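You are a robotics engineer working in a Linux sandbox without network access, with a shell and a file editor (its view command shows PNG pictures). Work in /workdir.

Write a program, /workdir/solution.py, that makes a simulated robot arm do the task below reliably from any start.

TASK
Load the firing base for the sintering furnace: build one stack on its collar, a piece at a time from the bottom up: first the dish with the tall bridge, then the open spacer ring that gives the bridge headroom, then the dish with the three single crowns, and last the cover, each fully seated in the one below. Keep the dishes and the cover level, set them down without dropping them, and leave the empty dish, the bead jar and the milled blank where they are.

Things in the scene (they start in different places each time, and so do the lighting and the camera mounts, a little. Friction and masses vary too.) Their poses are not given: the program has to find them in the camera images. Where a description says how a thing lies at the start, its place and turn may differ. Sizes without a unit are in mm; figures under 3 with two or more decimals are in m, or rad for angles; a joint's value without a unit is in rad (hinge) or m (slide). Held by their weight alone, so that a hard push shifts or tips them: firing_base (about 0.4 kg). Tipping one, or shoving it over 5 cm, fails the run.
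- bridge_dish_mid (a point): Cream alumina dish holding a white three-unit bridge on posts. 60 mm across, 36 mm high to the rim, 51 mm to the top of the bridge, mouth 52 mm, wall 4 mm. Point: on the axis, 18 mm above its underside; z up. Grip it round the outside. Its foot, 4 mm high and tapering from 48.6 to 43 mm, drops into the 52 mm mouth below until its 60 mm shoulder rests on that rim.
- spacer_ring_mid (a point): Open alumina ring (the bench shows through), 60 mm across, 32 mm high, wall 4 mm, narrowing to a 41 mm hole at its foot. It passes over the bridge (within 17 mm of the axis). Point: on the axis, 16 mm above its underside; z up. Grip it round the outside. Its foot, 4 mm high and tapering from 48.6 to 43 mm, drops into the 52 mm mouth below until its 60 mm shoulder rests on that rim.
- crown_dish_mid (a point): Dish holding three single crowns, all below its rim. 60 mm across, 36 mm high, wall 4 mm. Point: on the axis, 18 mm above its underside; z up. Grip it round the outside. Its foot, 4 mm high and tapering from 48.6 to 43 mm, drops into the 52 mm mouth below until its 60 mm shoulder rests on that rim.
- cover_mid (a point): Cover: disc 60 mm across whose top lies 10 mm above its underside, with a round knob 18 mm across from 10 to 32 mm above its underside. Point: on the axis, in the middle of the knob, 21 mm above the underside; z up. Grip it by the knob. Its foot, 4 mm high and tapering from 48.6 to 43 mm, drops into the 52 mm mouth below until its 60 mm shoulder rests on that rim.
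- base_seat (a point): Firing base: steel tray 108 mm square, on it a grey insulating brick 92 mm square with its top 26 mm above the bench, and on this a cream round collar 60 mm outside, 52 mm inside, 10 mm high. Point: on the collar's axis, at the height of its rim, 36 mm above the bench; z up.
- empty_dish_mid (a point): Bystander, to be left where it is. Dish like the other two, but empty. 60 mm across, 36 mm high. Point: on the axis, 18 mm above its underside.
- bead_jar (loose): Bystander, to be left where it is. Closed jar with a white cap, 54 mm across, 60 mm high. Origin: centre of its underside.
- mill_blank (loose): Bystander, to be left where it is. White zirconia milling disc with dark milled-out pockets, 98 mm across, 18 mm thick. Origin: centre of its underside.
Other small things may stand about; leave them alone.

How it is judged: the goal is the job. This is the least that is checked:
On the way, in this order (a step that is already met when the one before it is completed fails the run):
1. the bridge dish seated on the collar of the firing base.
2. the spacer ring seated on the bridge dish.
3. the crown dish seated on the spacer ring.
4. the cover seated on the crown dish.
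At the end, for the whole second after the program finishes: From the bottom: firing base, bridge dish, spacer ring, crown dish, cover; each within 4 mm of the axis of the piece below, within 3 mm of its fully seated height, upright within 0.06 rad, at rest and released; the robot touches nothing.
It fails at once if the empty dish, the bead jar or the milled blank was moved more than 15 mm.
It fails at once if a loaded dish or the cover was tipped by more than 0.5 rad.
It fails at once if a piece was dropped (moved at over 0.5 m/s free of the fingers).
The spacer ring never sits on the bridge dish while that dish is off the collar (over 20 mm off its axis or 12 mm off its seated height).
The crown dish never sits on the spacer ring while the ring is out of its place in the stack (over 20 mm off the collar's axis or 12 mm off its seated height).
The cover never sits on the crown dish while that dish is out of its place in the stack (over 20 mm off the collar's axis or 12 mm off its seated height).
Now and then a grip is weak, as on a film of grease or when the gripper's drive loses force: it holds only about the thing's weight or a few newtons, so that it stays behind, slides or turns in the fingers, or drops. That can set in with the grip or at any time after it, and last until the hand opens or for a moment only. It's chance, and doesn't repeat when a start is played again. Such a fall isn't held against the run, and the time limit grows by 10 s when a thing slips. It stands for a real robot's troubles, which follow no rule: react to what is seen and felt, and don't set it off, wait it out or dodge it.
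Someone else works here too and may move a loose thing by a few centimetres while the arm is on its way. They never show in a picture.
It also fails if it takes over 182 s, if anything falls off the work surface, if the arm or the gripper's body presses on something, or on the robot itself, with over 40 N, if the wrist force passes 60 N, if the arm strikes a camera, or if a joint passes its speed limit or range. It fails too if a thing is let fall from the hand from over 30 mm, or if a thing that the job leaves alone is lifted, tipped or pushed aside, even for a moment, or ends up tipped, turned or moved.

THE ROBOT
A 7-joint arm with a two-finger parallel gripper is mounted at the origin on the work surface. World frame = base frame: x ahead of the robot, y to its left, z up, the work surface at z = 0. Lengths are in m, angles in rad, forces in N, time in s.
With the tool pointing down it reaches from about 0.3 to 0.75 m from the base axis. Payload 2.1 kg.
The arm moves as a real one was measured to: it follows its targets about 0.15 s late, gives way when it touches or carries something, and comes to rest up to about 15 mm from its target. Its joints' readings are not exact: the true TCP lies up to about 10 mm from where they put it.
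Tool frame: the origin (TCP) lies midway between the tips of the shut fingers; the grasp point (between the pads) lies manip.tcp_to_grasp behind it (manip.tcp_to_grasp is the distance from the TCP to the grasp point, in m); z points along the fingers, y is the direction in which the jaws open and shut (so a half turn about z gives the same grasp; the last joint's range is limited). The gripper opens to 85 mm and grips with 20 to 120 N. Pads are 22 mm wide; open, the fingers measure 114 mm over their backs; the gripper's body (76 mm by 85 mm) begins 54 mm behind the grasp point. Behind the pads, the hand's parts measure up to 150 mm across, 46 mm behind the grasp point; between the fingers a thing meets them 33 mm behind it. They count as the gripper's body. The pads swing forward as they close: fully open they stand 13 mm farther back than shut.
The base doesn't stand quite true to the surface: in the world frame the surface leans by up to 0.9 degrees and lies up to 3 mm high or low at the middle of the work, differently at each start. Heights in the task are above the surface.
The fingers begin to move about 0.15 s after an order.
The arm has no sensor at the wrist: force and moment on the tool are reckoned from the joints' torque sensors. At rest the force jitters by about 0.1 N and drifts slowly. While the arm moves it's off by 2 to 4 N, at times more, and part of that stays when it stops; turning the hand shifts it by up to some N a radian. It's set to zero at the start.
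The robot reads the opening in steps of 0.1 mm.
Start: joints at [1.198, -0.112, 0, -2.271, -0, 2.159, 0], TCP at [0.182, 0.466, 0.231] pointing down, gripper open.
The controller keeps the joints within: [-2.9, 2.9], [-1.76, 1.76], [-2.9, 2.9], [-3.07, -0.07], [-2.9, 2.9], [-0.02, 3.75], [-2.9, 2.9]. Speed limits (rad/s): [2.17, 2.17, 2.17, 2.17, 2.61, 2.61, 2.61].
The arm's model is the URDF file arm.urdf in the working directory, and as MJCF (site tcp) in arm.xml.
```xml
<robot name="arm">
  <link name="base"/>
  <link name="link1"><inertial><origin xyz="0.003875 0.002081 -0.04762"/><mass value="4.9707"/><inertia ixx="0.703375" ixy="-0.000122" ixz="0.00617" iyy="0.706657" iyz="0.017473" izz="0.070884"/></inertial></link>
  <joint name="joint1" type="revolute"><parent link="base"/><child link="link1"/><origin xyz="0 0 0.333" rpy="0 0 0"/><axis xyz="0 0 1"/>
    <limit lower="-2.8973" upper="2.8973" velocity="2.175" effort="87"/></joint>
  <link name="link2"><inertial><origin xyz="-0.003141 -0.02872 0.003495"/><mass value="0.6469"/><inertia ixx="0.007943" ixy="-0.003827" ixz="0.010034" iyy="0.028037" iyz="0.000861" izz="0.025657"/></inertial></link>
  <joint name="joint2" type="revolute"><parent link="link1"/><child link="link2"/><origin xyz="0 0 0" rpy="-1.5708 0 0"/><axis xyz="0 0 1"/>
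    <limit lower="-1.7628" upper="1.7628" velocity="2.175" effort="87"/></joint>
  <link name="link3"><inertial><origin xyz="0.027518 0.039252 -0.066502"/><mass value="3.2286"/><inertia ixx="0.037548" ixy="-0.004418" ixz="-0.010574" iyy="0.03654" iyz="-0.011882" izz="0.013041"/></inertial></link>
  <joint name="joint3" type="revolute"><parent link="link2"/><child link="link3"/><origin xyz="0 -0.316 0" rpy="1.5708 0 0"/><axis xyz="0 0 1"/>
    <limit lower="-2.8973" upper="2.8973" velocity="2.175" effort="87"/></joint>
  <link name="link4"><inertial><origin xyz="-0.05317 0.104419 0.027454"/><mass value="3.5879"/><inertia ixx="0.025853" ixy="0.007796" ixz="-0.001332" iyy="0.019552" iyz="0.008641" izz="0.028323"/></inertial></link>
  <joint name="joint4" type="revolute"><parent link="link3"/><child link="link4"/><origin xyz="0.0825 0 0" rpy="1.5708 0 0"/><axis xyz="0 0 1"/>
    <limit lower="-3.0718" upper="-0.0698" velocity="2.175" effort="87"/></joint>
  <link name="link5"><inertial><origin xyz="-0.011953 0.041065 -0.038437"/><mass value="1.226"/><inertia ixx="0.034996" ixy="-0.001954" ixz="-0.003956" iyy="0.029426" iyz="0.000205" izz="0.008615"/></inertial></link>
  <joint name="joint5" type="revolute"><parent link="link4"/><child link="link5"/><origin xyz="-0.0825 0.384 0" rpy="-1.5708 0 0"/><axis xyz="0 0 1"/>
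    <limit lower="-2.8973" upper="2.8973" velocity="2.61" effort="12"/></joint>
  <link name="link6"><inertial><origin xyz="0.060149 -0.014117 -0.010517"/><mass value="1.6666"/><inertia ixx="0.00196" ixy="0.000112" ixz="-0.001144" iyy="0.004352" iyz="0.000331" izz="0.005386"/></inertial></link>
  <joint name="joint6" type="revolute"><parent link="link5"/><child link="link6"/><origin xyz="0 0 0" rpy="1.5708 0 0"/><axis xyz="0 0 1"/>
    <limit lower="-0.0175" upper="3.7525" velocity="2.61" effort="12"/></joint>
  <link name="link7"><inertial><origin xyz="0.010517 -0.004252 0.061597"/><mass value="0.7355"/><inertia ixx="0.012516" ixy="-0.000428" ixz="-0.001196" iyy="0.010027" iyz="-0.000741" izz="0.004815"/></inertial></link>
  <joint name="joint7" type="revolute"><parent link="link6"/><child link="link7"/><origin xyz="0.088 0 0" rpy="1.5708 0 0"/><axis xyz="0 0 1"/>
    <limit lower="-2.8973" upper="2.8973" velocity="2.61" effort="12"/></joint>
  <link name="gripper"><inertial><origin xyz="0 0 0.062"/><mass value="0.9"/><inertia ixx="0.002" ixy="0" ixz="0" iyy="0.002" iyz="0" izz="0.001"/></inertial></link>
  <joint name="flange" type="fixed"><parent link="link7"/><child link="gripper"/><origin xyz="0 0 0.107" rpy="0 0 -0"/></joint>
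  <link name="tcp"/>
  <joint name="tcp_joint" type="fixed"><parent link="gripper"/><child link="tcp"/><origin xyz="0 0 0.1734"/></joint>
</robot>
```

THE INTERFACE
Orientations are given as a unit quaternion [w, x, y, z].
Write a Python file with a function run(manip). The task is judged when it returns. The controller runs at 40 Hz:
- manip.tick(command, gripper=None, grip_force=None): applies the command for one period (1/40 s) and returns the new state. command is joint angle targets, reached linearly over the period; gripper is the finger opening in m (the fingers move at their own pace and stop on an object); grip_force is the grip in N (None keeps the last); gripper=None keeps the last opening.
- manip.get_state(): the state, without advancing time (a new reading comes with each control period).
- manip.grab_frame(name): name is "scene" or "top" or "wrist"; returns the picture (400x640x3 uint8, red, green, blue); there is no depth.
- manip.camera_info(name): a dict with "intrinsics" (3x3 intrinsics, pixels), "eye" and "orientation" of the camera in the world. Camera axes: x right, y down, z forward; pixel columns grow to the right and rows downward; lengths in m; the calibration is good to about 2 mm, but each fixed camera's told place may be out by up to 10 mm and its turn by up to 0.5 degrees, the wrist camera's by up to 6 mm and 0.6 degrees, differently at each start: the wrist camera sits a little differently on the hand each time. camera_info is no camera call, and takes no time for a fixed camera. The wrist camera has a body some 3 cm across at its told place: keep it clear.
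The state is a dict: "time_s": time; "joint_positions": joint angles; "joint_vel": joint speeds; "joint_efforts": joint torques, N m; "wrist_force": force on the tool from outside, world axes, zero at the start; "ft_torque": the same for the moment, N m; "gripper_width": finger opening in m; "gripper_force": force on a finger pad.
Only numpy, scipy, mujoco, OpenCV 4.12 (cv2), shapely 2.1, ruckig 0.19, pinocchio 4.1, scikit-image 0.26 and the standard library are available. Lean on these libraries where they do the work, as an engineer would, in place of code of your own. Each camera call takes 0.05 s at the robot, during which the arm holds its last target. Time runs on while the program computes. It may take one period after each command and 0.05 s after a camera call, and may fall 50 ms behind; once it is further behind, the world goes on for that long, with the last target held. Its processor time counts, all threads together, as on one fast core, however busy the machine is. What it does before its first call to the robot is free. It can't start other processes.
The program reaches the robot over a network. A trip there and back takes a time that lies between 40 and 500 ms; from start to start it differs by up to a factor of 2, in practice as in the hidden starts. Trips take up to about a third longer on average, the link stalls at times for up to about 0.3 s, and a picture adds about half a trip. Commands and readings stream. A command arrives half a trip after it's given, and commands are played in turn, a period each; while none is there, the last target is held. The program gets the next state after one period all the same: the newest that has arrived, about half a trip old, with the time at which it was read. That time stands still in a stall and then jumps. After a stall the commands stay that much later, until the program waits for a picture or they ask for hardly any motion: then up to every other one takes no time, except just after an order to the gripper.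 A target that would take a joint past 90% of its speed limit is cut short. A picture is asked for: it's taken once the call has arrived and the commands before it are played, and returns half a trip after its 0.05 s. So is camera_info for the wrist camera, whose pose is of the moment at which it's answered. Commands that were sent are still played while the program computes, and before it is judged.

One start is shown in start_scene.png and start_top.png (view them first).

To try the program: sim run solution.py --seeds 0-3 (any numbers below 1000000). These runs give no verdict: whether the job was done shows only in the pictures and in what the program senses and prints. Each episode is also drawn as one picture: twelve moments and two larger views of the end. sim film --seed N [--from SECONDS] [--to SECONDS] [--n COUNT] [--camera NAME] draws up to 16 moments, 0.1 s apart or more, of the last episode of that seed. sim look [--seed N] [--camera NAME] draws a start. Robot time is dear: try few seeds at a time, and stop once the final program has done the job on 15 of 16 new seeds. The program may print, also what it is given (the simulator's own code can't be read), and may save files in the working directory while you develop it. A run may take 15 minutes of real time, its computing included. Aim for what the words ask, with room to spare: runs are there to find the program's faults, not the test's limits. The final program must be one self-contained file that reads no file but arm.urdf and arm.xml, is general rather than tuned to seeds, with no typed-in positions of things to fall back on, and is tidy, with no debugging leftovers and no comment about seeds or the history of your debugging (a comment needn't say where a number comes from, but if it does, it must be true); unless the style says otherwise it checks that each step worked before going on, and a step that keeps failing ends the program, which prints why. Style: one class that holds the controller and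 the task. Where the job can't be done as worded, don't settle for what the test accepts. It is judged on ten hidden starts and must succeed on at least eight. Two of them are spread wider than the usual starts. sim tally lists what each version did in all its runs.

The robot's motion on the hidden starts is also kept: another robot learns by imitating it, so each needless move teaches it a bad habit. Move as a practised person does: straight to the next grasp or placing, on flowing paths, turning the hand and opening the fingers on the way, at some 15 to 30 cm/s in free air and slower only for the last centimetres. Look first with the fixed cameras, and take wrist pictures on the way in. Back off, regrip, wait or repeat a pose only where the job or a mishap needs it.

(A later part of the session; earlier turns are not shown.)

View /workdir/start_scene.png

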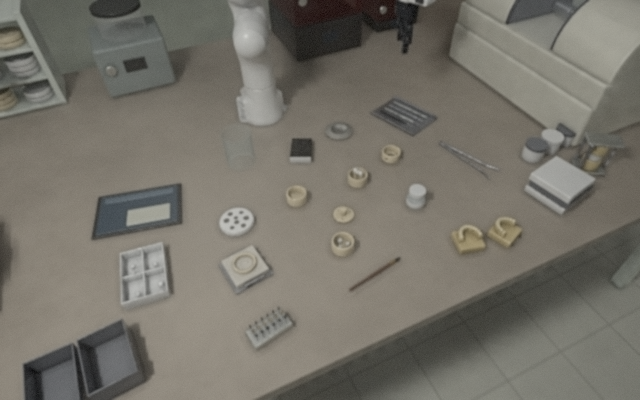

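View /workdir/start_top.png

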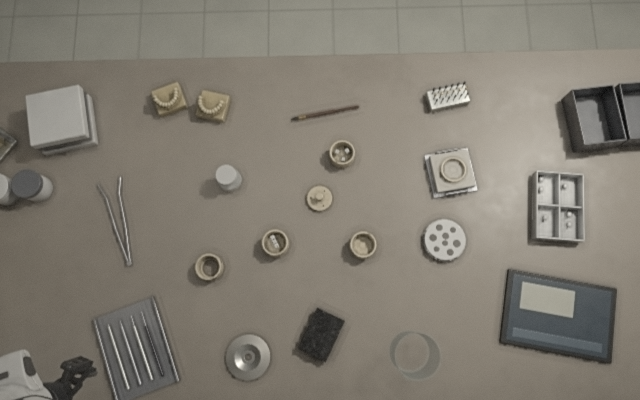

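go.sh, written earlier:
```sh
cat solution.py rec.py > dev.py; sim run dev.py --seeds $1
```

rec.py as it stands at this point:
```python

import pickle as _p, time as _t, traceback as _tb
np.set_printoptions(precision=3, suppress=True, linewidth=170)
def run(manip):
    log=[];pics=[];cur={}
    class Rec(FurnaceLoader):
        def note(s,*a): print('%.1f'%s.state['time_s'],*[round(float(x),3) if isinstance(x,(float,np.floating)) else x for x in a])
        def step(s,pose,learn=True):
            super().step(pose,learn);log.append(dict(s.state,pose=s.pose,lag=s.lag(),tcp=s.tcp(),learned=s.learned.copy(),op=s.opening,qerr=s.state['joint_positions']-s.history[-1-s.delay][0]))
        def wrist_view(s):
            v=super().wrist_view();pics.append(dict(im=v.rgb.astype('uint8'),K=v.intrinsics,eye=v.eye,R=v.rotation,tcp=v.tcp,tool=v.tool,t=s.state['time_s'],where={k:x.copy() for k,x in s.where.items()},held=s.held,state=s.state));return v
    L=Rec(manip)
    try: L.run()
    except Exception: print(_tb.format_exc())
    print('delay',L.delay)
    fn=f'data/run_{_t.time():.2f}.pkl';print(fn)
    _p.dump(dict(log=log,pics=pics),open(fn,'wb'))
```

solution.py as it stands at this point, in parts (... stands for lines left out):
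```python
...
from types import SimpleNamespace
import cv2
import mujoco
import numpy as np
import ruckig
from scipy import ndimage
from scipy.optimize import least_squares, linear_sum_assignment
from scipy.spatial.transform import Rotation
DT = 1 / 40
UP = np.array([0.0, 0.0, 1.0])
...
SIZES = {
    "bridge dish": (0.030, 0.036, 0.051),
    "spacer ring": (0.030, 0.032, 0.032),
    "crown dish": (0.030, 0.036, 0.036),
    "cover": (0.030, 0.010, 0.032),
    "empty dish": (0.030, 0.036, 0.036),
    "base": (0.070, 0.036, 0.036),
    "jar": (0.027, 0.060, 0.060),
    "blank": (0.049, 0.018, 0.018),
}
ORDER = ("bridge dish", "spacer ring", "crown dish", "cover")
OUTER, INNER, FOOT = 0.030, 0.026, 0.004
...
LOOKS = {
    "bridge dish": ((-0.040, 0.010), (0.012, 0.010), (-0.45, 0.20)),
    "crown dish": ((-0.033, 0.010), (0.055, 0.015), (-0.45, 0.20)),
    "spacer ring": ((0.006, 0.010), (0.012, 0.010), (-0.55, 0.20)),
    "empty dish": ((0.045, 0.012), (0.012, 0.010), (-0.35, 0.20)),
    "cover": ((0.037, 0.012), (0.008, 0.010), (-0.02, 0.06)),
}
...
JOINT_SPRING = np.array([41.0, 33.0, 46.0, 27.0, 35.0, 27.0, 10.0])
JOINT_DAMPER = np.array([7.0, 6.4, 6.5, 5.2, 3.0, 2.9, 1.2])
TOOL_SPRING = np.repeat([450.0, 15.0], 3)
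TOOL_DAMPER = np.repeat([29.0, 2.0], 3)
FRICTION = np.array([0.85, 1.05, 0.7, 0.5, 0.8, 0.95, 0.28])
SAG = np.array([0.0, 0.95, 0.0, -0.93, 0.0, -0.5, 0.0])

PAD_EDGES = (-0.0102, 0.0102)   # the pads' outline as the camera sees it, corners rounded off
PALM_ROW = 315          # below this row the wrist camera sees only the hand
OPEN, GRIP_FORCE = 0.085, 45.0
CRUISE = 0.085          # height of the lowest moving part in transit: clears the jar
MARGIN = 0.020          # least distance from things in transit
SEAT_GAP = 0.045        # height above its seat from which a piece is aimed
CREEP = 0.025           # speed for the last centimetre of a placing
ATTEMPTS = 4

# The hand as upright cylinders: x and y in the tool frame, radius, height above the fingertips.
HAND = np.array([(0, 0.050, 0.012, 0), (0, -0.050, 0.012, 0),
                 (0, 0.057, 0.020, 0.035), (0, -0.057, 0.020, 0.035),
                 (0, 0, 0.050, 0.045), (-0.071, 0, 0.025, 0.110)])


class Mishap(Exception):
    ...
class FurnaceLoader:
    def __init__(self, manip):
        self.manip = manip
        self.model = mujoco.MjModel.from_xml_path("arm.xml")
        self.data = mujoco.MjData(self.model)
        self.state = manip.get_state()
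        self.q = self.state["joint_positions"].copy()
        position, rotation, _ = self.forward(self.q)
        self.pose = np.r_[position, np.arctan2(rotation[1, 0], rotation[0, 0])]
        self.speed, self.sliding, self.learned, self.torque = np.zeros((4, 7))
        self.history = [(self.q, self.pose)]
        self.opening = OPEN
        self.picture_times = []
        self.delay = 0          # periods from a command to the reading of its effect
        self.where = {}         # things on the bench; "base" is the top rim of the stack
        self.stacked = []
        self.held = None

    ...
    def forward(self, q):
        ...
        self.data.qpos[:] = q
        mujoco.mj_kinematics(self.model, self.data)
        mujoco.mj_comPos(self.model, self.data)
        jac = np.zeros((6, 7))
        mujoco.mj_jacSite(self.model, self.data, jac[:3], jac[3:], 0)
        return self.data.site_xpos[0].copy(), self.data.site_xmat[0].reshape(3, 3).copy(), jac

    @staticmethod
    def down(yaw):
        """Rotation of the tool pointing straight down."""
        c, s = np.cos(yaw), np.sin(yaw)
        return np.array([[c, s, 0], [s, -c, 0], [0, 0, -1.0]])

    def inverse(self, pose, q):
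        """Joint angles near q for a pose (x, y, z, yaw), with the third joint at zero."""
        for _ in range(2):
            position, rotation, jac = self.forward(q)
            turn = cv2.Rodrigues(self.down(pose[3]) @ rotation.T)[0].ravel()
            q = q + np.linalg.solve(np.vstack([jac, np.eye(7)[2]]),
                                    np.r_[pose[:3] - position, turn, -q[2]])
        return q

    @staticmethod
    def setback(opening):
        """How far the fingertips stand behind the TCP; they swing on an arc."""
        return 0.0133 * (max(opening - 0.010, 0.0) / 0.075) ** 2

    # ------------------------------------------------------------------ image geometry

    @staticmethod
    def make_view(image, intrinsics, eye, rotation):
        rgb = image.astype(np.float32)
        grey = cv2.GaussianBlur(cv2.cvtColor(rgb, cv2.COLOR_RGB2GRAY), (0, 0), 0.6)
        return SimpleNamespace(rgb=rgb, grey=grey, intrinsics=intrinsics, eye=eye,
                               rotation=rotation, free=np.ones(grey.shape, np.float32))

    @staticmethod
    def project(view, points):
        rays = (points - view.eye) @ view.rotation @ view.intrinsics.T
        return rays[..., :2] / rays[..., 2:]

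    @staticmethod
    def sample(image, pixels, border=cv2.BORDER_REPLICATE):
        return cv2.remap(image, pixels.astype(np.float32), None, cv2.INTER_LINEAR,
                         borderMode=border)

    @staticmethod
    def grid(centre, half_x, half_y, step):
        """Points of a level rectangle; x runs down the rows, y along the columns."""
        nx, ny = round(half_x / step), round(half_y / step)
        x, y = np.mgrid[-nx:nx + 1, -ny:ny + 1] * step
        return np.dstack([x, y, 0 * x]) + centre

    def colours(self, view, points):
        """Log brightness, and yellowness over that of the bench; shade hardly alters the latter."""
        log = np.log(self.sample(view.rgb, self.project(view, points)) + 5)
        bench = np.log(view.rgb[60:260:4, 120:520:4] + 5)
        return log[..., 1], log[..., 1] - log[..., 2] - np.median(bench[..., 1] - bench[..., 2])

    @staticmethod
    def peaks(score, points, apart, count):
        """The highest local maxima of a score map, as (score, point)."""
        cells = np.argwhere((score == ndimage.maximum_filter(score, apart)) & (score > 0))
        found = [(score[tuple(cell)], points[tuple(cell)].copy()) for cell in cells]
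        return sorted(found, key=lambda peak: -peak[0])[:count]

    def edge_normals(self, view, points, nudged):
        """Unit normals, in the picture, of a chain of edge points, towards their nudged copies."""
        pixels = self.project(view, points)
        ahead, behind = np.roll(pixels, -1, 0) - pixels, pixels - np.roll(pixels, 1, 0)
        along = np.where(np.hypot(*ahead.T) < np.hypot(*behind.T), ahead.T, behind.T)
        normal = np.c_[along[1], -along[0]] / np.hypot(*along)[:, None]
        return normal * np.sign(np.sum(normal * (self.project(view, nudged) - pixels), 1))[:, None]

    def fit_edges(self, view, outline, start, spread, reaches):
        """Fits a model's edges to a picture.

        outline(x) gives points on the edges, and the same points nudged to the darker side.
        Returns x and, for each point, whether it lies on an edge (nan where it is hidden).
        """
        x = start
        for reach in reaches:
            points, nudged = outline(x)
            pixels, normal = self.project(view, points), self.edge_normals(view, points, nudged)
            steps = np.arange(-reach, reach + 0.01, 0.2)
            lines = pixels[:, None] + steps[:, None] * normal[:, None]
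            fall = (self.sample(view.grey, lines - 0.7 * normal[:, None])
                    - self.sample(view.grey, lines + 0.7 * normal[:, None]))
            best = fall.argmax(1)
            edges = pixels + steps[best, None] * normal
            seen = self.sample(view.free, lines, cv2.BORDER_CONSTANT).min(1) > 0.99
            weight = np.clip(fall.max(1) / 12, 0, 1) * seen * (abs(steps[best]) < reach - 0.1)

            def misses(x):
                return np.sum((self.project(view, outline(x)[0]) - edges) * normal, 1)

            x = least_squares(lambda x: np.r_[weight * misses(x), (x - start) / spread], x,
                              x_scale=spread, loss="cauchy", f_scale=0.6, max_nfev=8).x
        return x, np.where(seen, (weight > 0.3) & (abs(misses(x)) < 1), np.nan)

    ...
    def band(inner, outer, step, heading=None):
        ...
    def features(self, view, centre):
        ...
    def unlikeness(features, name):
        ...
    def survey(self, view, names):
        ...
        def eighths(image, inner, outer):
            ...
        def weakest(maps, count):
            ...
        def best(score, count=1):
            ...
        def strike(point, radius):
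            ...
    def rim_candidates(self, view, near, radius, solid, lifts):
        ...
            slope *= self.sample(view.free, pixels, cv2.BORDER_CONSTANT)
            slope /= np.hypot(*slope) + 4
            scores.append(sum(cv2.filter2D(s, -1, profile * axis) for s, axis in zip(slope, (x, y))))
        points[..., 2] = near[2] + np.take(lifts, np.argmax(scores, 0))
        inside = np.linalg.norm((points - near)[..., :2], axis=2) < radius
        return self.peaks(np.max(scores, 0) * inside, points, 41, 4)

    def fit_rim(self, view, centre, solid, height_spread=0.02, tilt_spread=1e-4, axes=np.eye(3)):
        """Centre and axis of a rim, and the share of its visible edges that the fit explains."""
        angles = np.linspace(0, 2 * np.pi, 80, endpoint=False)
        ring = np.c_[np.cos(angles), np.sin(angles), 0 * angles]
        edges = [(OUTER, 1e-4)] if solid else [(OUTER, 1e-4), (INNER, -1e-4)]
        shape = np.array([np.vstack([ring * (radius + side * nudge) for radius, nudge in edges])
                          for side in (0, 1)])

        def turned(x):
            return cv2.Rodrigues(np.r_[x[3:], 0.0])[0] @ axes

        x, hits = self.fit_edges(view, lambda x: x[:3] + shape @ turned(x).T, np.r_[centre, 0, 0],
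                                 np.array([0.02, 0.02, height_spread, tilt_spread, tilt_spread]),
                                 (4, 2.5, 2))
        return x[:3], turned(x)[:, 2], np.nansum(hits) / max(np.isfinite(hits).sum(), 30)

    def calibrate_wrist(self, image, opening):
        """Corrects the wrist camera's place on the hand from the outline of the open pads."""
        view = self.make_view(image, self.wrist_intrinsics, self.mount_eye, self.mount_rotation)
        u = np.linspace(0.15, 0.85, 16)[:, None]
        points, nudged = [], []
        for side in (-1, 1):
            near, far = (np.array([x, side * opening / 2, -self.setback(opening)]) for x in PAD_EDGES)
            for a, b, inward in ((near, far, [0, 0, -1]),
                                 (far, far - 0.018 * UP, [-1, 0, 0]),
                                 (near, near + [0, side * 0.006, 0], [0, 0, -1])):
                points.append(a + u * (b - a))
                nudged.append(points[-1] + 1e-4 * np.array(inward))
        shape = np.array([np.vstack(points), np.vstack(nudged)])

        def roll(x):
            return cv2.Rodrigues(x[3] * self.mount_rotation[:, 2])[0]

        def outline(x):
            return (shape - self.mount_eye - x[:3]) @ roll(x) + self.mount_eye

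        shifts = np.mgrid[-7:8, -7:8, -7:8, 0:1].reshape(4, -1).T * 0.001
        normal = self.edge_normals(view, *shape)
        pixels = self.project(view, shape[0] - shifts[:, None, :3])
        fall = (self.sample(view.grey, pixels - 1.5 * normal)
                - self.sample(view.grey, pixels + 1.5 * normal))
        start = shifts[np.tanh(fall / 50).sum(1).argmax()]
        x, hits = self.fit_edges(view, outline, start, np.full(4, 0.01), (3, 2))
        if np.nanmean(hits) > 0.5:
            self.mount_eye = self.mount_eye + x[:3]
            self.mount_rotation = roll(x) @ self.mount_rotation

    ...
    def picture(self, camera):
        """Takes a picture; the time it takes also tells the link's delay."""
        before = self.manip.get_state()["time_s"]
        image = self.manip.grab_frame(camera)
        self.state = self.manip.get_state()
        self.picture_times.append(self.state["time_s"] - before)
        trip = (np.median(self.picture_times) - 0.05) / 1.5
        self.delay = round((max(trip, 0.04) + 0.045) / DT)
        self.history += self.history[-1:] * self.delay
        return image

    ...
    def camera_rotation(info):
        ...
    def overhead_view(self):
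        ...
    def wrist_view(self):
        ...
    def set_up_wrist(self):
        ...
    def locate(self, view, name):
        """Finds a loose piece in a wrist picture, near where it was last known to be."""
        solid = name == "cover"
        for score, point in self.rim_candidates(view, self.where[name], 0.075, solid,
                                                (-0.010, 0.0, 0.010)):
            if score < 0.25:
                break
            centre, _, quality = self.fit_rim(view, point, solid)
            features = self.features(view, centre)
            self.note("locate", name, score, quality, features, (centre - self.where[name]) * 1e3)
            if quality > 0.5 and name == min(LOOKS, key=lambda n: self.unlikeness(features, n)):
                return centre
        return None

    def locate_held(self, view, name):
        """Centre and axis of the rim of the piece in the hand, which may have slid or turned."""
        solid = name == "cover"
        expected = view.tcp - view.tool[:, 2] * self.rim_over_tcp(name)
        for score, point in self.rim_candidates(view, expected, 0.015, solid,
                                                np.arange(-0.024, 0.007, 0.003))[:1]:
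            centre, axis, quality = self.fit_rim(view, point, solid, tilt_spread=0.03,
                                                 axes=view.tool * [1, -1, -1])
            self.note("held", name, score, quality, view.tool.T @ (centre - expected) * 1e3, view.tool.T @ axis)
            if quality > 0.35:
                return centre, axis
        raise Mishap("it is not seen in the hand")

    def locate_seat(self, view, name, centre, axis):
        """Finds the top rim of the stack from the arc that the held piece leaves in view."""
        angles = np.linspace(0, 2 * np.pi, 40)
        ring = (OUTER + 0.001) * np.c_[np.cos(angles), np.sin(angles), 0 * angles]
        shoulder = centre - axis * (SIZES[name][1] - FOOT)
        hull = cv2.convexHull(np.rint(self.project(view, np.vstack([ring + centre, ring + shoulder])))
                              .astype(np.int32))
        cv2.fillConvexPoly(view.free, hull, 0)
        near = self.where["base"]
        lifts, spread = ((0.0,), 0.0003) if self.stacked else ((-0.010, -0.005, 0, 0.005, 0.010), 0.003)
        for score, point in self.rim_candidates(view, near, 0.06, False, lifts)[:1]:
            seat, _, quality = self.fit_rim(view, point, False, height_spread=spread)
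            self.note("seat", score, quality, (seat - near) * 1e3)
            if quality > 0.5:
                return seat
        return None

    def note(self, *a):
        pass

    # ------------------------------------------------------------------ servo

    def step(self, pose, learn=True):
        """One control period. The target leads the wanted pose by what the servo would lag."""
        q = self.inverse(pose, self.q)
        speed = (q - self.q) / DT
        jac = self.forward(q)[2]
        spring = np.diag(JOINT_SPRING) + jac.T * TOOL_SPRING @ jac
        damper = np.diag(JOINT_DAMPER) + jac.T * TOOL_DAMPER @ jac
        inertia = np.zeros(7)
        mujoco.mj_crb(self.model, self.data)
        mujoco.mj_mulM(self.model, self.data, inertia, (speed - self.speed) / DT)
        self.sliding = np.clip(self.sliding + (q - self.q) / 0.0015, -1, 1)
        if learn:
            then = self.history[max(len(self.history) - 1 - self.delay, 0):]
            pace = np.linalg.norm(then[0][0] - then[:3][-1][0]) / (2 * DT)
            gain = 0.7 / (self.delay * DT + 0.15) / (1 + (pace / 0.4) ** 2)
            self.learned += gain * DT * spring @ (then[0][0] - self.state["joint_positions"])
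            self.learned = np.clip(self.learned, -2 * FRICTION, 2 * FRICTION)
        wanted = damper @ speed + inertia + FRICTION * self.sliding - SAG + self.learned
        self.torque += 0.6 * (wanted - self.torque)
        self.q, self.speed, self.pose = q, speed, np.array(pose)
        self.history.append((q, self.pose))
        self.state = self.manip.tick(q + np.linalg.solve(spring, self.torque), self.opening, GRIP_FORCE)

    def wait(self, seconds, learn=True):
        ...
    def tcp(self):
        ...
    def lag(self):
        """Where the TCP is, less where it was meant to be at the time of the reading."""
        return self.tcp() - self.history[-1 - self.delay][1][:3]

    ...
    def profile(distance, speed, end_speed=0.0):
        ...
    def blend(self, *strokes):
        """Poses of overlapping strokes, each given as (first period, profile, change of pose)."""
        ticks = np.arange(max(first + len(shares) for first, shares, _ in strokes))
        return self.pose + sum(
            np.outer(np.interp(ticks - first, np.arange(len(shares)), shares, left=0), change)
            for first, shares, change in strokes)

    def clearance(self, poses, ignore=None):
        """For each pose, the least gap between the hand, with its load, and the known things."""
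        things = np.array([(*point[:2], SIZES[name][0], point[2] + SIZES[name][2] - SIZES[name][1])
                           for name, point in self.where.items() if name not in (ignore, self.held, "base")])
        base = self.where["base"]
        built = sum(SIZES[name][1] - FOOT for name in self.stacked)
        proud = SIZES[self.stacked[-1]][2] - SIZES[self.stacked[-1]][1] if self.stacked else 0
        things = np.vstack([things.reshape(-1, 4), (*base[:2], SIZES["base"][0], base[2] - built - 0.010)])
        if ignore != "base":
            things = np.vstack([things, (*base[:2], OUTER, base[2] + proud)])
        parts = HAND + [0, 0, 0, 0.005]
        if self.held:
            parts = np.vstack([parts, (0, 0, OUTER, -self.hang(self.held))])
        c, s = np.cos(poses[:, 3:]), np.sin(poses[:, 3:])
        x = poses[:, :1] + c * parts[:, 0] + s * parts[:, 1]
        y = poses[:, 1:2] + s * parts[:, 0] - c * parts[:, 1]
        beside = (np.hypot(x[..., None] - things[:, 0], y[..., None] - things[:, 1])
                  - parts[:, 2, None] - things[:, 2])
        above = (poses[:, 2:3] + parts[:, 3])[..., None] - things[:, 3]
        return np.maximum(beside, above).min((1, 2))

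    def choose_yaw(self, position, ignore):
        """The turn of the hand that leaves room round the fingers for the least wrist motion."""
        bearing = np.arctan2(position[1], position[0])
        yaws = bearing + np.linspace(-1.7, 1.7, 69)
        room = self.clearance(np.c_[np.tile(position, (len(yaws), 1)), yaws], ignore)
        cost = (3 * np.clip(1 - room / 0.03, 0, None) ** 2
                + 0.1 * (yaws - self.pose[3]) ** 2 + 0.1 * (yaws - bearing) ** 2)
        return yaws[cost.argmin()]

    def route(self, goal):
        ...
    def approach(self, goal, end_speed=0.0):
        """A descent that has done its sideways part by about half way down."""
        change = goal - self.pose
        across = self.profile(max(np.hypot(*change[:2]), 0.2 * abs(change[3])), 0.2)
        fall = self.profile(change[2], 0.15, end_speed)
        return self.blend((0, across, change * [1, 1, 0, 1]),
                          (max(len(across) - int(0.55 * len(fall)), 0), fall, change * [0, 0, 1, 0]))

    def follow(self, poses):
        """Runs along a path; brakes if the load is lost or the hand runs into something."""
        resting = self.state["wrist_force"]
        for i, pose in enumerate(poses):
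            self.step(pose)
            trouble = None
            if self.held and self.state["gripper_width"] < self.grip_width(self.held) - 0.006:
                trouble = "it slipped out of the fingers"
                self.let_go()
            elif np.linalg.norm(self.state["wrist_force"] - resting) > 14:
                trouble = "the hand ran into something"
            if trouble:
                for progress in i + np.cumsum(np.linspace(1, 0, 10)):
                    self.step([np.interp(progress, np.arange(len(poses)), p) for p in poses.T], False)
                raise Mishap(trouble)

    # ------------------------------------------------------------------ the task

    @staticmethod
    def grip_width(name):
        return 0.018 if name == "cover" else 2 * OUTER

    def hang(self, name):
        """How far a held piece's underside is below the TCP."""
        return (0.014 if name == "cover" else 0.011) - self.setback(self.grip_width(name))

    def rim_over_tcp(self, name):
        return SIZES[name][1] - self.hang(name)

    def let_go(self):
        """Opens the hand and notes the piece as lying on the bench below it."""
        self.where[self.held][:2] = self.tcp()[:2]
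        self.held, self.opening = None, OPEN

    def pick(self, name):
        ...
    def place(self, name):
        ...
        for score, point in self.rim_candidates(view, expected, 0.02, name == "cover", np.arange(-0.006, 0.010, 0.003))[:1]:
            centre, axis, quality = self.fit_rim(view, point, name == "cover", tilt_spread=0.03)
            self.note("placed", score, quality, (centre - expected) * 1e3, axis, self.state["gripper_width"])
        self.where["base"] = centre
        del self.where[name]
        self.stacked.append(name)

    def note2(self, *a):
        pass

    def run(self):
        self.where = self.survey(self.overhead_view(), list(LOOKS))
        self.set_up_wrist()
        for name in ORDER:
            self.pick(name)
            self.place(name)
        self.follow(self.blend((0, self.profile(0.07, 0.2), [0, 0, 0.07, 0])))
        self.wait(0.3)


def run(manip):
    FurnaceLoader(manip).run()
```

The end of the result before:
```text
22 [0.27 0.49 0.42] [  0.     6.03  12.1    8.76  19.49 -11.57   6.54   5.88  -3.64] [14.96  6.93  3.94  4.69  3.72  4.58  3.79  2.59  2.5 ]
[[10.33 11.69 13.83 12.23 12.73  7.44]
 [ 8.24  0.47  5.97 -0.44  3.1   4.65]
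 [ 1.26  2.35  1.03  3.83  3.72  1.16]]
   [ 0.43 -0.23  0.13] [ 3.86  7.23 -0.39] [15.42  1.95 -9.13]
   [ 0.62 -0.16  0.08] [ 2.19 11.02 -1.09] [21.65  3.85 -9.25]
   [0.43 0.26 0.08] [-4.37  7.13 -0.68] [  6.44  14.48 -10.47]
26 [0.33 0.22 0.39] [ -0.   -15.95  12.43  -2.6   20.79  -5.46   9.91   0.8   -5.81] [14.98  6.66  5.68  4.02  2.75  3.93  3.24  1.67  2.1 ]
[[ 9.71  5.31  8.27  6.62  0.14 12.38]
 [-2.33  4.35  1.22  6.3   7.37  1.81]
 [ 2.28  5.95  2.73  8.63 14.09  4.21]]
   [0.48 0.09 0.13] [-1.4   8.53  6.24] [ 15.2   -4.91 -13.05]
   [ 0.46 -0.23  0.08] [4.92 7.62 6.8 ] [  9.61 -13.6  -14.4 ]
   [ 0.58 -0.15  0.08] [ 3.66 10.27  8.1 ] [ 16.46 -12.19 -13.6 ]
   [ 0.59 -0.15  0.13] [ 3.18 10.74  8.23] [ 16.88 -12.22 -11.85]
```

```bash
cd /workdir; python - <<'E'
s=open('solution.py').read()
def cut(a,b,new):
    global s
    i=s.index(a);j=s.index(b,i) if b else len(s);s=s[:i]+new+s[j:]
def rep(a,b):
    global s
    assert a in s,a
    s=s.replace(a,b)
rep('''        return SimpleNamespace(rgb=rgb, grey=grey, intrinsics=intrinsics, eye=eye,
                               rotation=rotation, free=np.ones(grey.shape, np.float32))''',
'''        tint = 3 * cv2.GaussianBlur(rgb[..., 1] - rgb[..., 2], (0, 0), 0.9)
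        return SimpleNamespace(rgb=rgb, grey=grey, tint=tint, intrinsics=intrinsics, eye=eye,
                               rotation=rotation, free=np.ones(grey.shape, np.float32))''')
rep('''    def fit_edges(self, view, outline, start, spread, reaches):''','''    def contrast(self, view, pixels, offsets, signed=True):
        """The fall in brightness across each pixel; unsigned, any step in brightness or tint."""
        def fall(image):
            return self.sample(image, pixels - offsets) - self.sample(image, pixels + offsets)

        return fall(view.grey) if signed else np.hypot(fall(view.grey), fall(view.tint))

    def fit_edges(self, view, outline, start, spread, reaches, signed=True):''')
cut("            fall = (self.sample(view.grey, lines","            best = fall","            fall = self.contrast(view, lines, 0.7 * normal[:, None], signed)\n")
cut("        normal = self.edge_normals(view, *shape)","        start = shifts","""        fall = self.contrast(view, self.project(view, shape[0] - shifts[:, None, :3]),
                             1.5 * self.edge_normals(view, *shape))
""")
cut("    def fit_rim(","    def calibrate_wrist",'''    @staticmethod
    def circle(radius, count=80, span=np.pi):
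        """Points of a level circle, or of an arc about its -x side."""
        angles = np.pi + span * (2 * (np.arange(count) + 0.5) / count - 1)
        return radius * np.c_[np.cos(angles), np.sin(angles), 0 * angles]

    def rim_outline(self, solid):
        """A rim's edges about its centre, and their copies nudged off the rim."""
        edges = [(OUTER, 1e-4)] if solid else [(OUTER, 1e-4), (INNER, -1e-4)]
        return np.array([np.vstack([self.circle(radius + side * nudge) for radius, nudge in edges])
                         for side in (0, 1)])

    def fit_rim(self, view, centre, solid, height_spread=0.02):
        """Centre of a level rim, the share of it in view, and the share of that which fits."""
        shape = self.rim_outline(solid)
        centre, hits = self.fit_edges(view, lambda x: x + shape, centre,
                                      np.array([0.02, 0.02, height_spread]), (4, 2.5, 2))
        return centre, np.isfinite(hits).mean(), np.nansum(hits) / max(np.isfinite(hits).sum(), 30)

    def fit_close(self, view, name, expected, guesses, spread):
        """Fits a piece between the fingers, where the hand's shade may reverse its edges.

        A guess is a shift from the expected place and a tilt, both in the tool frame. Returns
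        the fitted one, and the share of the visible edges that it explains.
        """
        depth = SIZES[name][1] - FOOT
        shoulder = [self.circle(OUTER + nudge, 40, 0.95) + depth * UP for nudge in (0, 1e-4)]
        shape = np.concatenate([self.rim_outline(name == "cover"), shoulder], 1)

        def posed(x, points):
            turn = Rotation.from_rotvec(np.c_[x[:, 3:], 0 * x[:, 0]]).as_matrix()
            return expected + (x[:, None, :3] + points @ turn.transpose(0, 2, 1)) @ view.tool.T

        def outline(x):
            return posed(np.array([x, x]), shape)

        pixels = self.project(view, posed(guesses, shape[0, ::2]))
        normal = self.edge_normals(view, *outline(np.zeros(5)))[::2]
        score = np.tanh(self.contrast(view, pixels, 1.2 * normal, False) / 20)
        score = (score * self.sample(view.free, pixels)).mean(1)
        x, hits = self.fit_edges(view, outline, guesses[score.argmax()], spread, (3, 2), False)
        return x, np.nansum(hits) / max(np.isfinite(hits).sum(), 60)

''')
rep("centre, _, quality = self.fit_rim(view, point, solid)\n            features","centre, _, quality = self.fit_rim(view, point, solid)\n            features")
cut("    def locate_held(","    def note(self",'''    def locate_held(self, view, name):
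        """Centre and axis of the rim of the piece in the hand, which may have slid or turned."""
        expected = view.tcp - view.tool[:, 2] * self.rim_over_tcp(name)
        for guesses, needed in (
                (np.mgrid[-4:4.1:0.5, -1:1.1, -3:3.1, 0:1, -30:31:30], 0.6),
                (np.mgrid[-12:13, 0:1, -6:25:1.5, 0:1, -400:401:80], 0.45)):
            x, quality = self.fit_close(view, name, expected, guesses.reshape(5, -1).T * 0.001,
                                        np.array([0.005, 0.001, 0.005, 0.002, 0.03]))
            self.note("held", quality, x * 1e3)
            if quality > needed:
                return expected + view.tool @ x[:3], view.tool @ Rotation.from_rotvec([*x[3:], 0]).apply(-UP)
        self.let_go()
        raise Mishap("it is not seen in the hand")

    def locate_seat(self, view, name, centre, axis):
        """The top rim of the stack, and the share of it that the held piece leaves in view."""
        ring = self.circle(OUTER + 0.0015)
        shoulder = centre - axis * (SIZES[name][1] - FOOT)
        outline = self.project(view, np.vstack([ring + centre, ring + shoulder]))
        cv2.fillConvexPoly(view.free, cv2.convexHull(np.rint(outline).astype(np.int32)), 0)
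        near = self.where["base"]
        lifts, spread = ((0.0,), 0.0002) if self.stacked else (np.arange(-2, 3) * 0.005, 0.005)
        for score, point in self.rim_candidates(view, near, 0.06, False, lifts)[:1]:
            seat, visible, quality = self.fit_rim(view, point, False, spread)
            self.note("seat", score, visible, quality, (seat - near) * 1e3)
            if quality > 0.55 and visible > 0.2:
                return seat, visible
        return None, 0.0

    def locate_released(self, view, name):
        """Centre of the rim of a piece just let go on the stack, or None if it does not sit level."""
        expected = self.seated_rim(name)
        guesses = np.mgrid[-4:4.1:0.7, -4:4.1:0.7, -3:3.1, 0:1, 0:1].reshape(5, -1).T * 0.001
        x, quality = self.fit_close(view, name, expected, guesses,
                                    np.array([0.005, 0.005, 0.005, 0.02, 0.02]))
        self.note("released", quality, x * 1e3, self.state["gripper_width"])
        return expected + view.tool @ x[:3] if quality > 0.5 and np.hypot(*x[3:]) < 0.06 else None

''')
cut("        if learn:\n            then","        wanted = damper",'''        if learn and not self.stale:
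            back = self.matching_period()
            pace = np.linalg.norm(self.history[back][0] - self.history[back - 1][0]) / DT
            gain = 0.7 / ((self.delay + self.late) * DT + 0.15) / (1 + (pace / 0.4) ** 2)
            self.learned += gain * DT * spring @ (self.history[back][0] - self.state["joint_positions"])
            self.learned = np.clip(self.learned, -2 * FRICTION, 2 * FRICTION)
''')
cut("        self.state = self.manip.tick(","    def wait(",'''        before = self.state["time_s"]
        self.command = q + np.linalg.solve(spring, self.torque)
        self.state = self.manip.tick(self.command, self.opening, GRIP_FORCE)
        self.stale = self.state["time_s"] <= before
        self.late = min(self.late + self.stale, MAX_LATE)
        self.forces.append(self.state["wrist_force"])

    def matching_period(self):
        """Index in the history of the pose that the reading answers to, allowing for link stalls."""
        return min(range(-1 - self.delay, -2 - self.delay - self.late, -1),
                   key=lambda i: np.linalg.norm(self.history[i][1][:3] - self.tcp()))

    def push(self):
        """The change in outside force from about a second ago, free of single spikes."""
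        return np.median(self.forces[-3:], 0) - np.median(self.forces[-50:-10], 0)

''')
rep("self.history[-1 - self.delay][1][:3]\n","self.history[self.matching_period()][1][:3]\n")
rep("self.history = [(self.q, self.pose)]","self.history = [(self.q, self.pose)] * 80\n        self.forces = [self.state[\"wrist_force\"]] * 50")
rep("        self.where = {}  ","        self.late = 0           # further periods by which link stalls may have put commands back\n        self.stale = False\n        self.where = {}  ")
rep("        self.history += self.history[-1:] * self.delay\n","        self.history += self.history[-1:] * (self.delay + 1)\n        self.late = 0\n")
rep("ATTEMPTS = 4\n","ATTEMPTS = 5\nMAX_LATE = 24\n")
rep("SEAT_GAP = 0.045 ","SEAT_GAP = 0.050 ")
rep("OPEN, GRIP_FORCE = 0.085, 45.0","OPEN, GRIP_FORCE = 0.085, 40.0")
rep("def choose_yaw(self, position, ignore):","def choose_yaw(self, position, ignore, facing=None):")
rep("        return yaws[cost.argmin()]","        if facing is not None:\n            cost += np.clip(0.2 - np.cos(yaws - facing), 0, None) ** 2\n        return yaws[cost.argmin()]")
cut("    def follow(","    # ------------------------------------------------------------------ the task",'''    def follow(self, poses, opening=None, order_at=0):
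        """Runs along a path, giving the fingers an order on the way. Brakes on a mishap."""
        for i, pose in enumerate(poses):
            if opening is not None and i == order_at:
                self.opening = opening
            self.step(pose)
            try:
                self.check_load()
                if np.linalg.norm(self.push()) > 14:
                    raise Mishap("the hand ran into something")
            except Mishap:
                for progress in i + np.cumsum(np.linspace(1, 0, 8)):
                    self.step([np.interp(progress, np.arange(len(poses)), p) for p in poses.T], False)
                raise

    def lift(self, height):
        return self.blend((0, self.profile(height, 0.2), [0, 0, height, 0]))

''')
cut("    def let_go(","    def note2(",'''    def seated_rim(self, name):
        return self.where["base"] + (SIZES[name][1] - FOOT) * UP

    def let_go(self):
        """Opens the hand and notes the piece as lying on the bench below it."""
        self.where[self.held][:2] = self.tcp()[:2]
        self.held, self.opening = None, OPEN

    def check_load(self):
        if self.held and self.state["gripper_width"] < self.grip_width(self.held) - 0.006:
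            self.let_go()
            raise Mishap("it slipped out of the fingers")

    def accept_if_seated(self, name, centre):
        """Adds a piece to the stack if its rim is where a seated one would be."""
        miss = centre - self.seated_rim(name)
        if np.hypot(*miss[:2]) < 0.0038 and abs(miss[2]) < 0.0025:
            self.where["base"] = centre
            del self.where[name]
            self.stacked.append(name)
        return name in self.stacked

    def find_again(self, name):
        """Clears the overhead camera's view and looks for a piece that has strayed."""
        self.follow(self.route(self.home))
        found = self.survey(self.overhead_view(), [n for n in LOOKS if n not in self.stacked])
        if name not in found:
            raise Mishap("it is nowhere to be seen standing upright")
        self.where[name] = found[name] + self.overhead_error

    def pick(self, name):
        """Looks at a piece on the way in and grips it."""
        grasp = self.where[name] - self.rim_over_tcp(name) * UP
        hover = np.r_[grasp[:2], self.where[name][2] - SIZES[name][1] + CRUISE - 0.005,
                      self.choose_yaw(grasp, name)]
        poses = self.route(hover)
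        self.follow(poses, 0.052 if name == "cover" else OPEN, len(poses) * 2 // 3)
        self.wait(0.075)
        centre = self.locate(self.wrist_view(), name)
        if centre is None:
            self.find_again(name)
            raise Mishap("it was not where it was expected")
        error = (centre - self.where[name]) * [1, 1, 0]
        if not self.overhead_error.any() and np.linalg.norm(error) < 0.022:
            self.overhead_error = error
            self.where = {n: point + error for n, point in self.where.items()}
        self.where[name] = centre
        if self.accept_if_seated(name, centre):
            return
        grasp = centre - self.rim_over_tcp(name) * UP
        yaw = self.pose[3]
        if self.clearance(np.r_[grasp, yaw][None], name)[0] < 0.010:
            yaw = self.choose_yaw(grasp, name)
        poses = self.approach(np.r_[grasp, yaw])
        self.follow(poses, 0.0, len(poses) - 4)
        for i in range(round(2.0 / DT)):
            self.step(self.pose, i < 8)
            if self.state["gripper_force"] > 0.5 * GRIP_FORCE:
                break
        self.note("grip", i, self.state["gripper_width"], self.state["gripper_force"], self.lag() * 1e3)
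        if abs(self.state["gripper_width"] - self.grip_width(name)) > 0.004:
            raise Mishap("the fingers did not close on it")
        self.held = name

    def aim(self, name):
        """Carries the piece over the stack and returns the TCP pose at which it would be seated.

        The picture is taken from a little to one side, so that the camera sees past the load:
        more so for the collar, whose height is not yet known.
        """
        seated = self.where["base"] + (self.hang(name) - FOOT) * UP
        coming = self.pose[:2] - seated[:2]
        yaw = self.choose_yaw(seated, "base", None if self.stacked else np.arctan2(coming[1], coming[0]))
        usual, needed = (0.010, 0.3) if self.stacked else (0.028, 0.6)
        aside = usual
        for _ in range(3):
            over = self.where["base"] + (self.hang(name) - FOOT + SEAT_GAP) * UP
            self.follow(self.route(np.r_[over + aside * self.down(yaw)[:, 0], yaw]))
            self.wait(0.075)
            view = self.wrist_view()
            centre, axis = self.locate_held(view, name)
            seat, visible = self.locate_seat(view, name, centre, axis)
            if seat is None:
                aside = 0.06
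                continue
            self.where["base"], aside = seat, usual
            if visible > needed and np.hypot(*(seat - view.tcp)[:2]) < 0.05:
                shoulder = view.tool.T @ (centre - axis * (SIZES[name][1] - FOOT) - view.tcp)
                return np.r_[seat - self.down(yaw) @ shoulder, yaw], np.hypot(*axis[:2])
        raise Mishap("the top of the stack is not seen")

    def lower(self, seated):
        """Sets the piece down until the stack bears it. Returns the height left over."""
        entry = seated[2] + FOOT + self.proud()
        start = min(entry + 0.008, self.pose[2] - 0.004)
        self.follow(self.approach(np.r_[seated[:2], start, seated[3]], CREEP))
        speed, patience = CREEP, 1.5
        while self.pose[2] > seated[2] - 0.018:
            clear = self.pose[2] > entry + 0.002
            astray = clear and patience > 0 and np.hypot(*self.lag()[:2]) > 0.0015
            patience -= astray * DT
            speed += 0.4 * ((0.0 if astray or self.stale else CREEP) - speed)
            self.step(self.pose - [0, 0, speed * DT, 0], self.tcp()[2] > seated[2] + 0.005)
            self.check_load()
            held_back = self.tcp()[2] - self.history[-1 - self.delay - self.late][1][2]
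            if self.push()[2] > 9 or (held_back > 0.004 and self.push()[2] > 1.5):
                break
        self.note("contact", (self.tcp() - seated[:3]) * 1e3, self.lag() * 1e3, self.push(), patience)
        return self.tcp()[2] - seated[2]

    def place(self, name):
        """Seats the held piece on the stack, lets go and checks it."""
        seated, tilt = self.aim(name)
        if self.lower(seated) > 0.0025 + OUTER * tilt:
            raise Mishap("it came to rest above its seat")
        self.held, self.opening = None, OPEN
        self.where[name] = self.seated_rim(name)
        for pose in self.lift(self.tcp()[2] - self.pose[2]):
            self.step(pose, False)
        self.wait(0.05, False)
        centre = self.locate_released(self.wrist_view(), name)
        if centre is None or not self.accept_if_seated(name, centre):
            raise Mishap("it does not look seated")

    def load(self, name):
        for _ in range(ATTEMPTS):
            try:
                if not self.held:
                    self.pick(name)
                if self.held:
                    self.place(name)
                return True
            except Mishap as mishap:
                print(f"{name}: {mishap}")
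                if not self.held:
                    self.open_hand()
        return False

    def open_hand(self):
        self.opening = OPEN
        for _ in range(round(1.5 / DT)):
            if self.state["gripper_width"] > 0.075:
                break
            self.step(self.pose, False)

''')
cut("    def note2(","def run(manip)",'''    def run(self):
        self.where = self.survey(self.overhead_view(), list(LOOKS))
        missing = [name for name in (*ORDER, "base") if name not in self.where]
        if missing:
            print("Stopped: the overhead camera does not show the", ", ".join(missing))
            return
        self.set_up_wrist()
        for name in ORDER:
            if not self.load(name):
                print(f"Stopped: the {name} could not be seated in {ATTEMPTS} attempts")
                return
        for pose in self.lift(0.06):
            self.step(pose)
        self.wait(0.1)
        print("The stack is complete")


''')
rep('''        proud = SIZES[self.stacked[-1]][2] - SIZES[self.stacked[-1]][1] if self.stacked else 0
''','')
rep("base[2] + proud)","base[2] + self.proud())")
rep("    def clearance(",'''    def proud(self):
        """How far the contents of the stack's top piece stand above its rim."""
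        return SIZES[self.stacked[-1]][2] - SIZES[self.stacked[-1]][1] if self.stacked else 0.0

    def clearance(''')
rep("        self.stacked = []\n","        self.overhead_error = np.zeros(3)\n        self.home = self.pose\n        self.stacked = []\n")
open('solution.py','w').write(s)
r=open('rec.py').read().replace("pose=s.pose,","pose=s.pose,cmd=s.command,qref=s.q,late=s.late,delay=s.delay,").replace("s.history[-1-s.delay]","s.history[s.matching_period()]")
open('rec.py','w').write(r)
E
sh go.sh 4-6
```

```text
seed 4: ran (75.77 s, 2.22 s of it while the program computed)
  peaks (forces smoothed over 0.04 s; joint_speed as a share of its limit): {'wrist_N': 20.44, 'joint_speed': 0.45}
  printed:
    3.7 locate bridge dish 0.649 0.906 [-0.048  0.005 -0.274] [14.227 -2.492  2.73 ]
    5.2 grip 21 0.059 44.182 [ 1.024 -0.624 -0.487]
    bridge dish: it slipped out of the fingers
    8.1 locate bridge dish 0.714 0.919 [-0.048  0.006 -0.28 ] [-2.447 -7.647 -0.421]
    9.3 grip 13 0.06 42.361 [ 1.235 -0.502  2.225]
    10.9 held 0.737 [ -0.803   0.071   1.12   -0.319 -10.493]
    10.9 seat 0.466 0.637 0.843 [-0.552 -1.066  1.123]
    13.0 contact [-1.171 -0.42   3.071] [-1.171 -0.42   4.197] [-1.8   -1.251  5.639] 1.05
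    bridge dish: it came to rest above its seat
    14.1 held 0.724 [-0.868 -0.006  1.336 -0.264 -3.907]
    14.1 seat 0.521 0.675 0.87 [-0.757 -0.769 -0.082]
    16.8 contact [-0.598  0.189  2.895] [-0.598  0.189  4.02 ] [0.196 0.053 5.698] 0.45
    17.4 released 0.611 [ -0.463  -0.376  -2.538 -16.55   15.404] 0.085
    bridge dish: it does not look seated
    18.6 locate bridge dish 0.511 0.694 [-0.055  0.01  -0.27 ] [ 0.961 -0.719  3.013]
    19.8 grip 13 0.06 37.853 [ 1.12  -0.048 -4.541]
    20.9 held 0.693 [-1.612 -0.059 -3.973 -0.057  5.825]
    20.9 seat 0.484 0.65 0.865 [ 0.419 -1.804 -1.539]
    22.8 contact [-0.126 -1.401  4.35 ] [-0.126 -1.401  4.225] [-0.28   0.493  2.192] 1.2
    bridge dish: it came to rest above its seat
    23.9 held 0.72 [-1.663 -0.056 -3.931 -0.231  7.515]
    23.9 seat 0.499 0.675 0.796 [ 0.782 -1.307  2.282]
    26.5 contact [ 0.148 -0.041  1.984] [ 0.148 -0.041  4.359] [-2.499 -0.329  5.687] 0.575
    27.2 released 0.585 [-0.164 -0.119 -2.02  -6.895 21.231] 0.085
    29.7 locate spacer ring 0.732 0.912 [ 0.016  0.004 -0.448] [ 0.94  -6.37   2.122]
    30.9 grip 13 0.06 43.452 [ 0.509 -0.555  0.826]
    33.2 held 0.624 [ 0.487 -0.142 -0.21  -0.38  18.638]
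    33.2 seat 0.198 0.45 0.653 [ 1.991 -0.876 -0.004]
    35.4 contact [0.808 0.443 0.142] [0.808 0.443 4.392] [-1.245 -1.489  5.808] 1.425
    36.1 released 0.604 [  0.704  -0.155  -0.151 -30.715   8.933] 0.085
    38.8 locate crown dish 0.697 0.9 [-0.042  0.101 -0.362] [-4.027 -5.049  3.181]
    40.0 grip 13 0.059 44.037 [ 0.851 -2.096  1.465]
    42.5 held 0.68 [ 1.354 -0.137 -0.42  -0.078 -2.569]
    42.5 seat 0.248 0.544 0.54 [ 1.356 -1.477 -0.003]
    43.6 held 0.651 [ 1.313 -0.116 -0.468 -0.481 -2.93 ]
    43.6 seat 0.488 1.0 0.525 [ 2.15  -3.757 -0.026]
    43.9 held 0.623 [ 1.869 -0.205  0.066 -0.095 45.291]
    43.9 seat 0.523 1.0 0.512 [ 1.941 -3.001 -4.225]
    crown dish: the top of the stack is not seen
    44.9 held 0.713 [ 1.39  -0.095 -0.252 -0.336 -2.313]
    44.9 seat 0.164 0.406 0.662 [ 2.004 -0.655 -0.005]
    47.6 contact [-1.664 -1.14   0.591] [-1.664 -1.14   4.216] [-0.261 -1.154  4.35 ] 0.4
    48.2 released 0.626 [-0.877 -0.019  1.355  0.267 31.295] 0.085
    51.0 locate cover 0.73 1.0 [ 0.05   0.004 -0.082] [-3.068 -9.203  4.653]
    52.3 grip 16 0.016 38.915 [ 1.502 -1.515  1.452]
    54.9 held 0.575 [ -0.501   0.177   2.016   0.039 -11.098]
    54.9 held 0.408 [-11.063  -0.314  16.288   0.009 230.952]
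    cover: it is not seen in the hand
    cover: it was not where it was expected
    63.9 locate cover 0.276 0.487 [ 0.054  0.005 -0.08 ] [ -1.542 -16.786   0.021]
    cover: it is nowhere to be seen standing upright
    72.0 locate cover 0.286 0.575 [ 0.054  0.005 -0.064] [ -2.234 -17.455   1.748]
    cover: the hand ran into something
    cover: the hand ran into something
    Stopped: the cover could not be seated in 5 attempts
    delay 6
    data/run_1799223595.11.pkl
seed 5: ran (50.63 s, 3.44 s of it while the program computed)
  peaks (forces smoothed over 0.04 s; joint_speed as a share of its limit): {'wrist_N': 8.02, 'joint_speed': 0.63}
  printed:
    5.0 locate bridge dish 0.655 0.919 [-0.056  0.008 -0.381] [  4.164 -10.791  -3.937]
    6.4 grip 16 0.058 40.764 [ 0.674 -2.229  0.674]
    8.5 held 0.735 [ 2.115 -0.135  0.793  0.095  3.294]
    8.5 seat 0.509 0.662 0.991 [ 3.583  1.127 -4.308]
    11.8 contact [-1.286  0.935  2.326] [-1.286  0.935  4.076] [-2.128  0.381  2.187] -0.025
    12.6 released 0.729 [ -1.424   0.363  -2.549  12.274 -18.636] 0.085
    bridge dish: it does not look seated
    14.1 locate bridge dish 0.678 0.881 [-0.054  0.006 -0.512] [-1.275 -0.81   2.031]
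    15.5 locate spacer ring 0.726 0.963 [ 0.009  0.006 -0.578] [ 1.706  3.725 -2.599]
    16.8 grip 16 0.06 41.705 [ 4.437  2.055 -2.68 ]
    18.6 held 0.6 [-4.076 -0.264 -1.776 -0.114 32.625]
    18.6 held 0.41 [  -4.873   -0.521   13.542   -0.367 -408.276]
    spacer ring: it is not seen in the hand
    20.2 locate spacer ring 0.264 0.425 [-0.051  0.009 -0.649] [ 4.521  7.495 -6.013]
    spacer ring: it was not where it was expected
    28.3 locate spacer ring 0.321 0.456 [-0.047  0.008 -0.403] [-1.873 19.619 -8.783]
    spacer ring: it was not where it was expected
    36.5 locate spacer ring 0.33 0.481 [-0.047  0.008 -0.405] [-1.389 20.158 -9.823]
    spacer ring: it was not where it was expected
    44.8 locate spacer ring 0.323 0.475 [-0.044  0.005 -0.405] [ -1.438  20.579 -11.097]
    spacer ring: it was not where it was expected
    Stopped: the spacer ring could not be seated in 5 attempts
    delay 9
    data/run_1799223526.69.pkl
seed 6: ran (51.71 s, 0.82 s of it while the program computed)
  peaks (forces smoothed over 0.04 s; joint_speed as a share of its limit): {'wrist_N': 10.17, 'joint_speed': 0.62}
  printed:
    5.2 locate bridge dish 0.667 0.881 [-0.051  0.006 -0.312] [ 2.794 -6.047  2.718]
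    6.5 grip 16 0.06 34.38 [ 0.438 -1.924 -0.822]
    8.5 held 0.701 [-4.119 -0.202  0.197 -0.241 16.567]
    8.5 seat 0.534 0.688 0.982 [-1.555 -2.836  1.446]
    11.7 contact [-1.743  2.185  3.016] [-1.743  2.185  4.141] [ 1.034 -0.731  3.288] -0.025
    bridge dish: it came to rest above its seat
    13.3 held 0.715 [-4.195 -0.121  0.074 -0.108 17.963]
    13.3 seat 0.554 0.706 0.956 [0.066 0.775 0.176]
    16.5 contact [-1.842  1.325  2.746] [-1.842  1.325  4.496] [-0.037  0.174  4.298] -0.025
    17.4 released 0.679 [ -1.211  -1.423  -0.601  -8.245 -14.751] 0.085
    19.5 locate spacer ring 0.693 0.9 [ 0.012  0.008 -0.401] [1.898 4.474 2.861]
    21.0 grip 23 0.059 42.381 [ 4.998 -0.14  -1.638]
    23.0 held 0.747 [-5.627 -0.28  -2.21  -0.101 22.261]
    23.0 seat 0.232 0.463 0.649 [-0.937 -2.314 -0.016]
    26.6 contact [-0.404  1.069  1.194] [-0.404  1.069  4.194] [-1.292  0.594  5.23 ] -0.025
    27.4 released 0.623 [ -0.683  -1.129   0.177 -17.656  22.875] 0.085
    29.9 locate crown dish 0.702 0.925 [-0.04   0.104 -0.36 ] [4.814 1.108 2.341]
    31.2 grip 17 0.059 43.074 [ 2.899 -0.419  1.848]
    33.5 held 0.754 [-3.301 -0.113  0.787 -0.078  4.59 ]
    33.5 seat 0.159 0.481 0.455 [-1.599 -3.309 -0.009]
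    34.6 held 0.739 [-3.394 -0.102  0.521 -0.289  6.511]
    34.6 seat 0.543 1.0 0.606 [-2.136 -3.015 -0.885]
    35.8 held 0.683 [-3.23  -0.192  1.059  0.159  5.011]
    35.8 seat 0.117 0.65 0.212 [-22.39    7.742  -0.009]
    crown dish: the top of the stack is not seen
    36.6 held 0.718 [-3.3   -0.195  0.719  0.024  4.041]
    36.6 seat 0.111 0.675 0.241 [-20.584   9.366  -0.001]
    37.7 held 0.732 [-3.409 -0.169  0.531 -0.22   7.176]
    37.7 seat 0.571 1.0 0.575 [-0.546  0.347  0.008]
    38.9 held 0.704 [-3.265 -0.172  0.892  0.059  7.085]
    38.9 seat 0.133 0.312 0.52 [ 2.93   0.132 -0.004]
    crown dish: the top of the stack is not seen
    39.7 held 0.754 [-3.23  -0.179  0.979 -0.06   4.893]
    39.7 seat 0.117 0.381 0.475 [ 3.604  0.849 -0.002]
    40.9 held 0.711 [-3.399 -0.159  0.553 -0.367  6.844]
    40.9 seat 0.553 1.0 0.588 [ 0.091  0.329 -0.005]
    42.1 held 0.718 [-3.297 -0.207  0.771  0.253  6.646]
    42.1 seat 0.12 0.4 0.344 [1.392 3.729 0.   ]
    crown dish: the top of the stack is not seen
    42.9 held 0.711 [-3.283 -0.136  0.838 -0.209  5.032]
    42.9 seat 0.123 0.388 0.468 [3.036 0.408 0.002]
    44.2 held 0.69 [-3.371 -0.159  0.682 -0.261  7.053]
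    44.2 seat 0.541 1.0 0.562 [ 0.511 -0.134 -1.137]
    45.3 held 0.704 [-3.298 -0.176  0.799  0.09   5.412]
    45.3 seat 0.115 0.331 0.453 [ 2.69  -0.037  0.004]
    crown dish: the top of the stack is not seen
    45.8 held 0.739 [-3.311 -0.157  0.797 -0.013  4.781]
    45.8 seat 0.13 0.356 0.509 [1.782 0.115 0.006]
    46.9 held 0.697 [-3.368 -0.157  0.614 -0.331  7.529]
    46.9 seat 0.577 1.0 0.562 [-0.436  0.237  0.013]
    48.1 held 0.739 [-3.312 -0.159  0.742 -0.092  6.114]
    48.1 seat 0.115 0.325 0.596 [ 2.984 -0.201  0.006]
    50.2 contact [-0.647 -0.158  3.52 ] [-0.647 -0.158  4.02 ] [-1.262  0.794  5.057] 0.725
    crown dish: it came to rest above its seat
    Stopped: the crown dish could not be seated in 5 attempts
    delay 9
    data/run_1799223545.10.pkl
seed 4 drawn, picture: /workdir/pics/film_8_4.png
seed 5 drawn, picture: /workdir/pics/film_8_5.png
seed 6 drawn, picture: /workdir/pics/film_8_6.png
3 run
```

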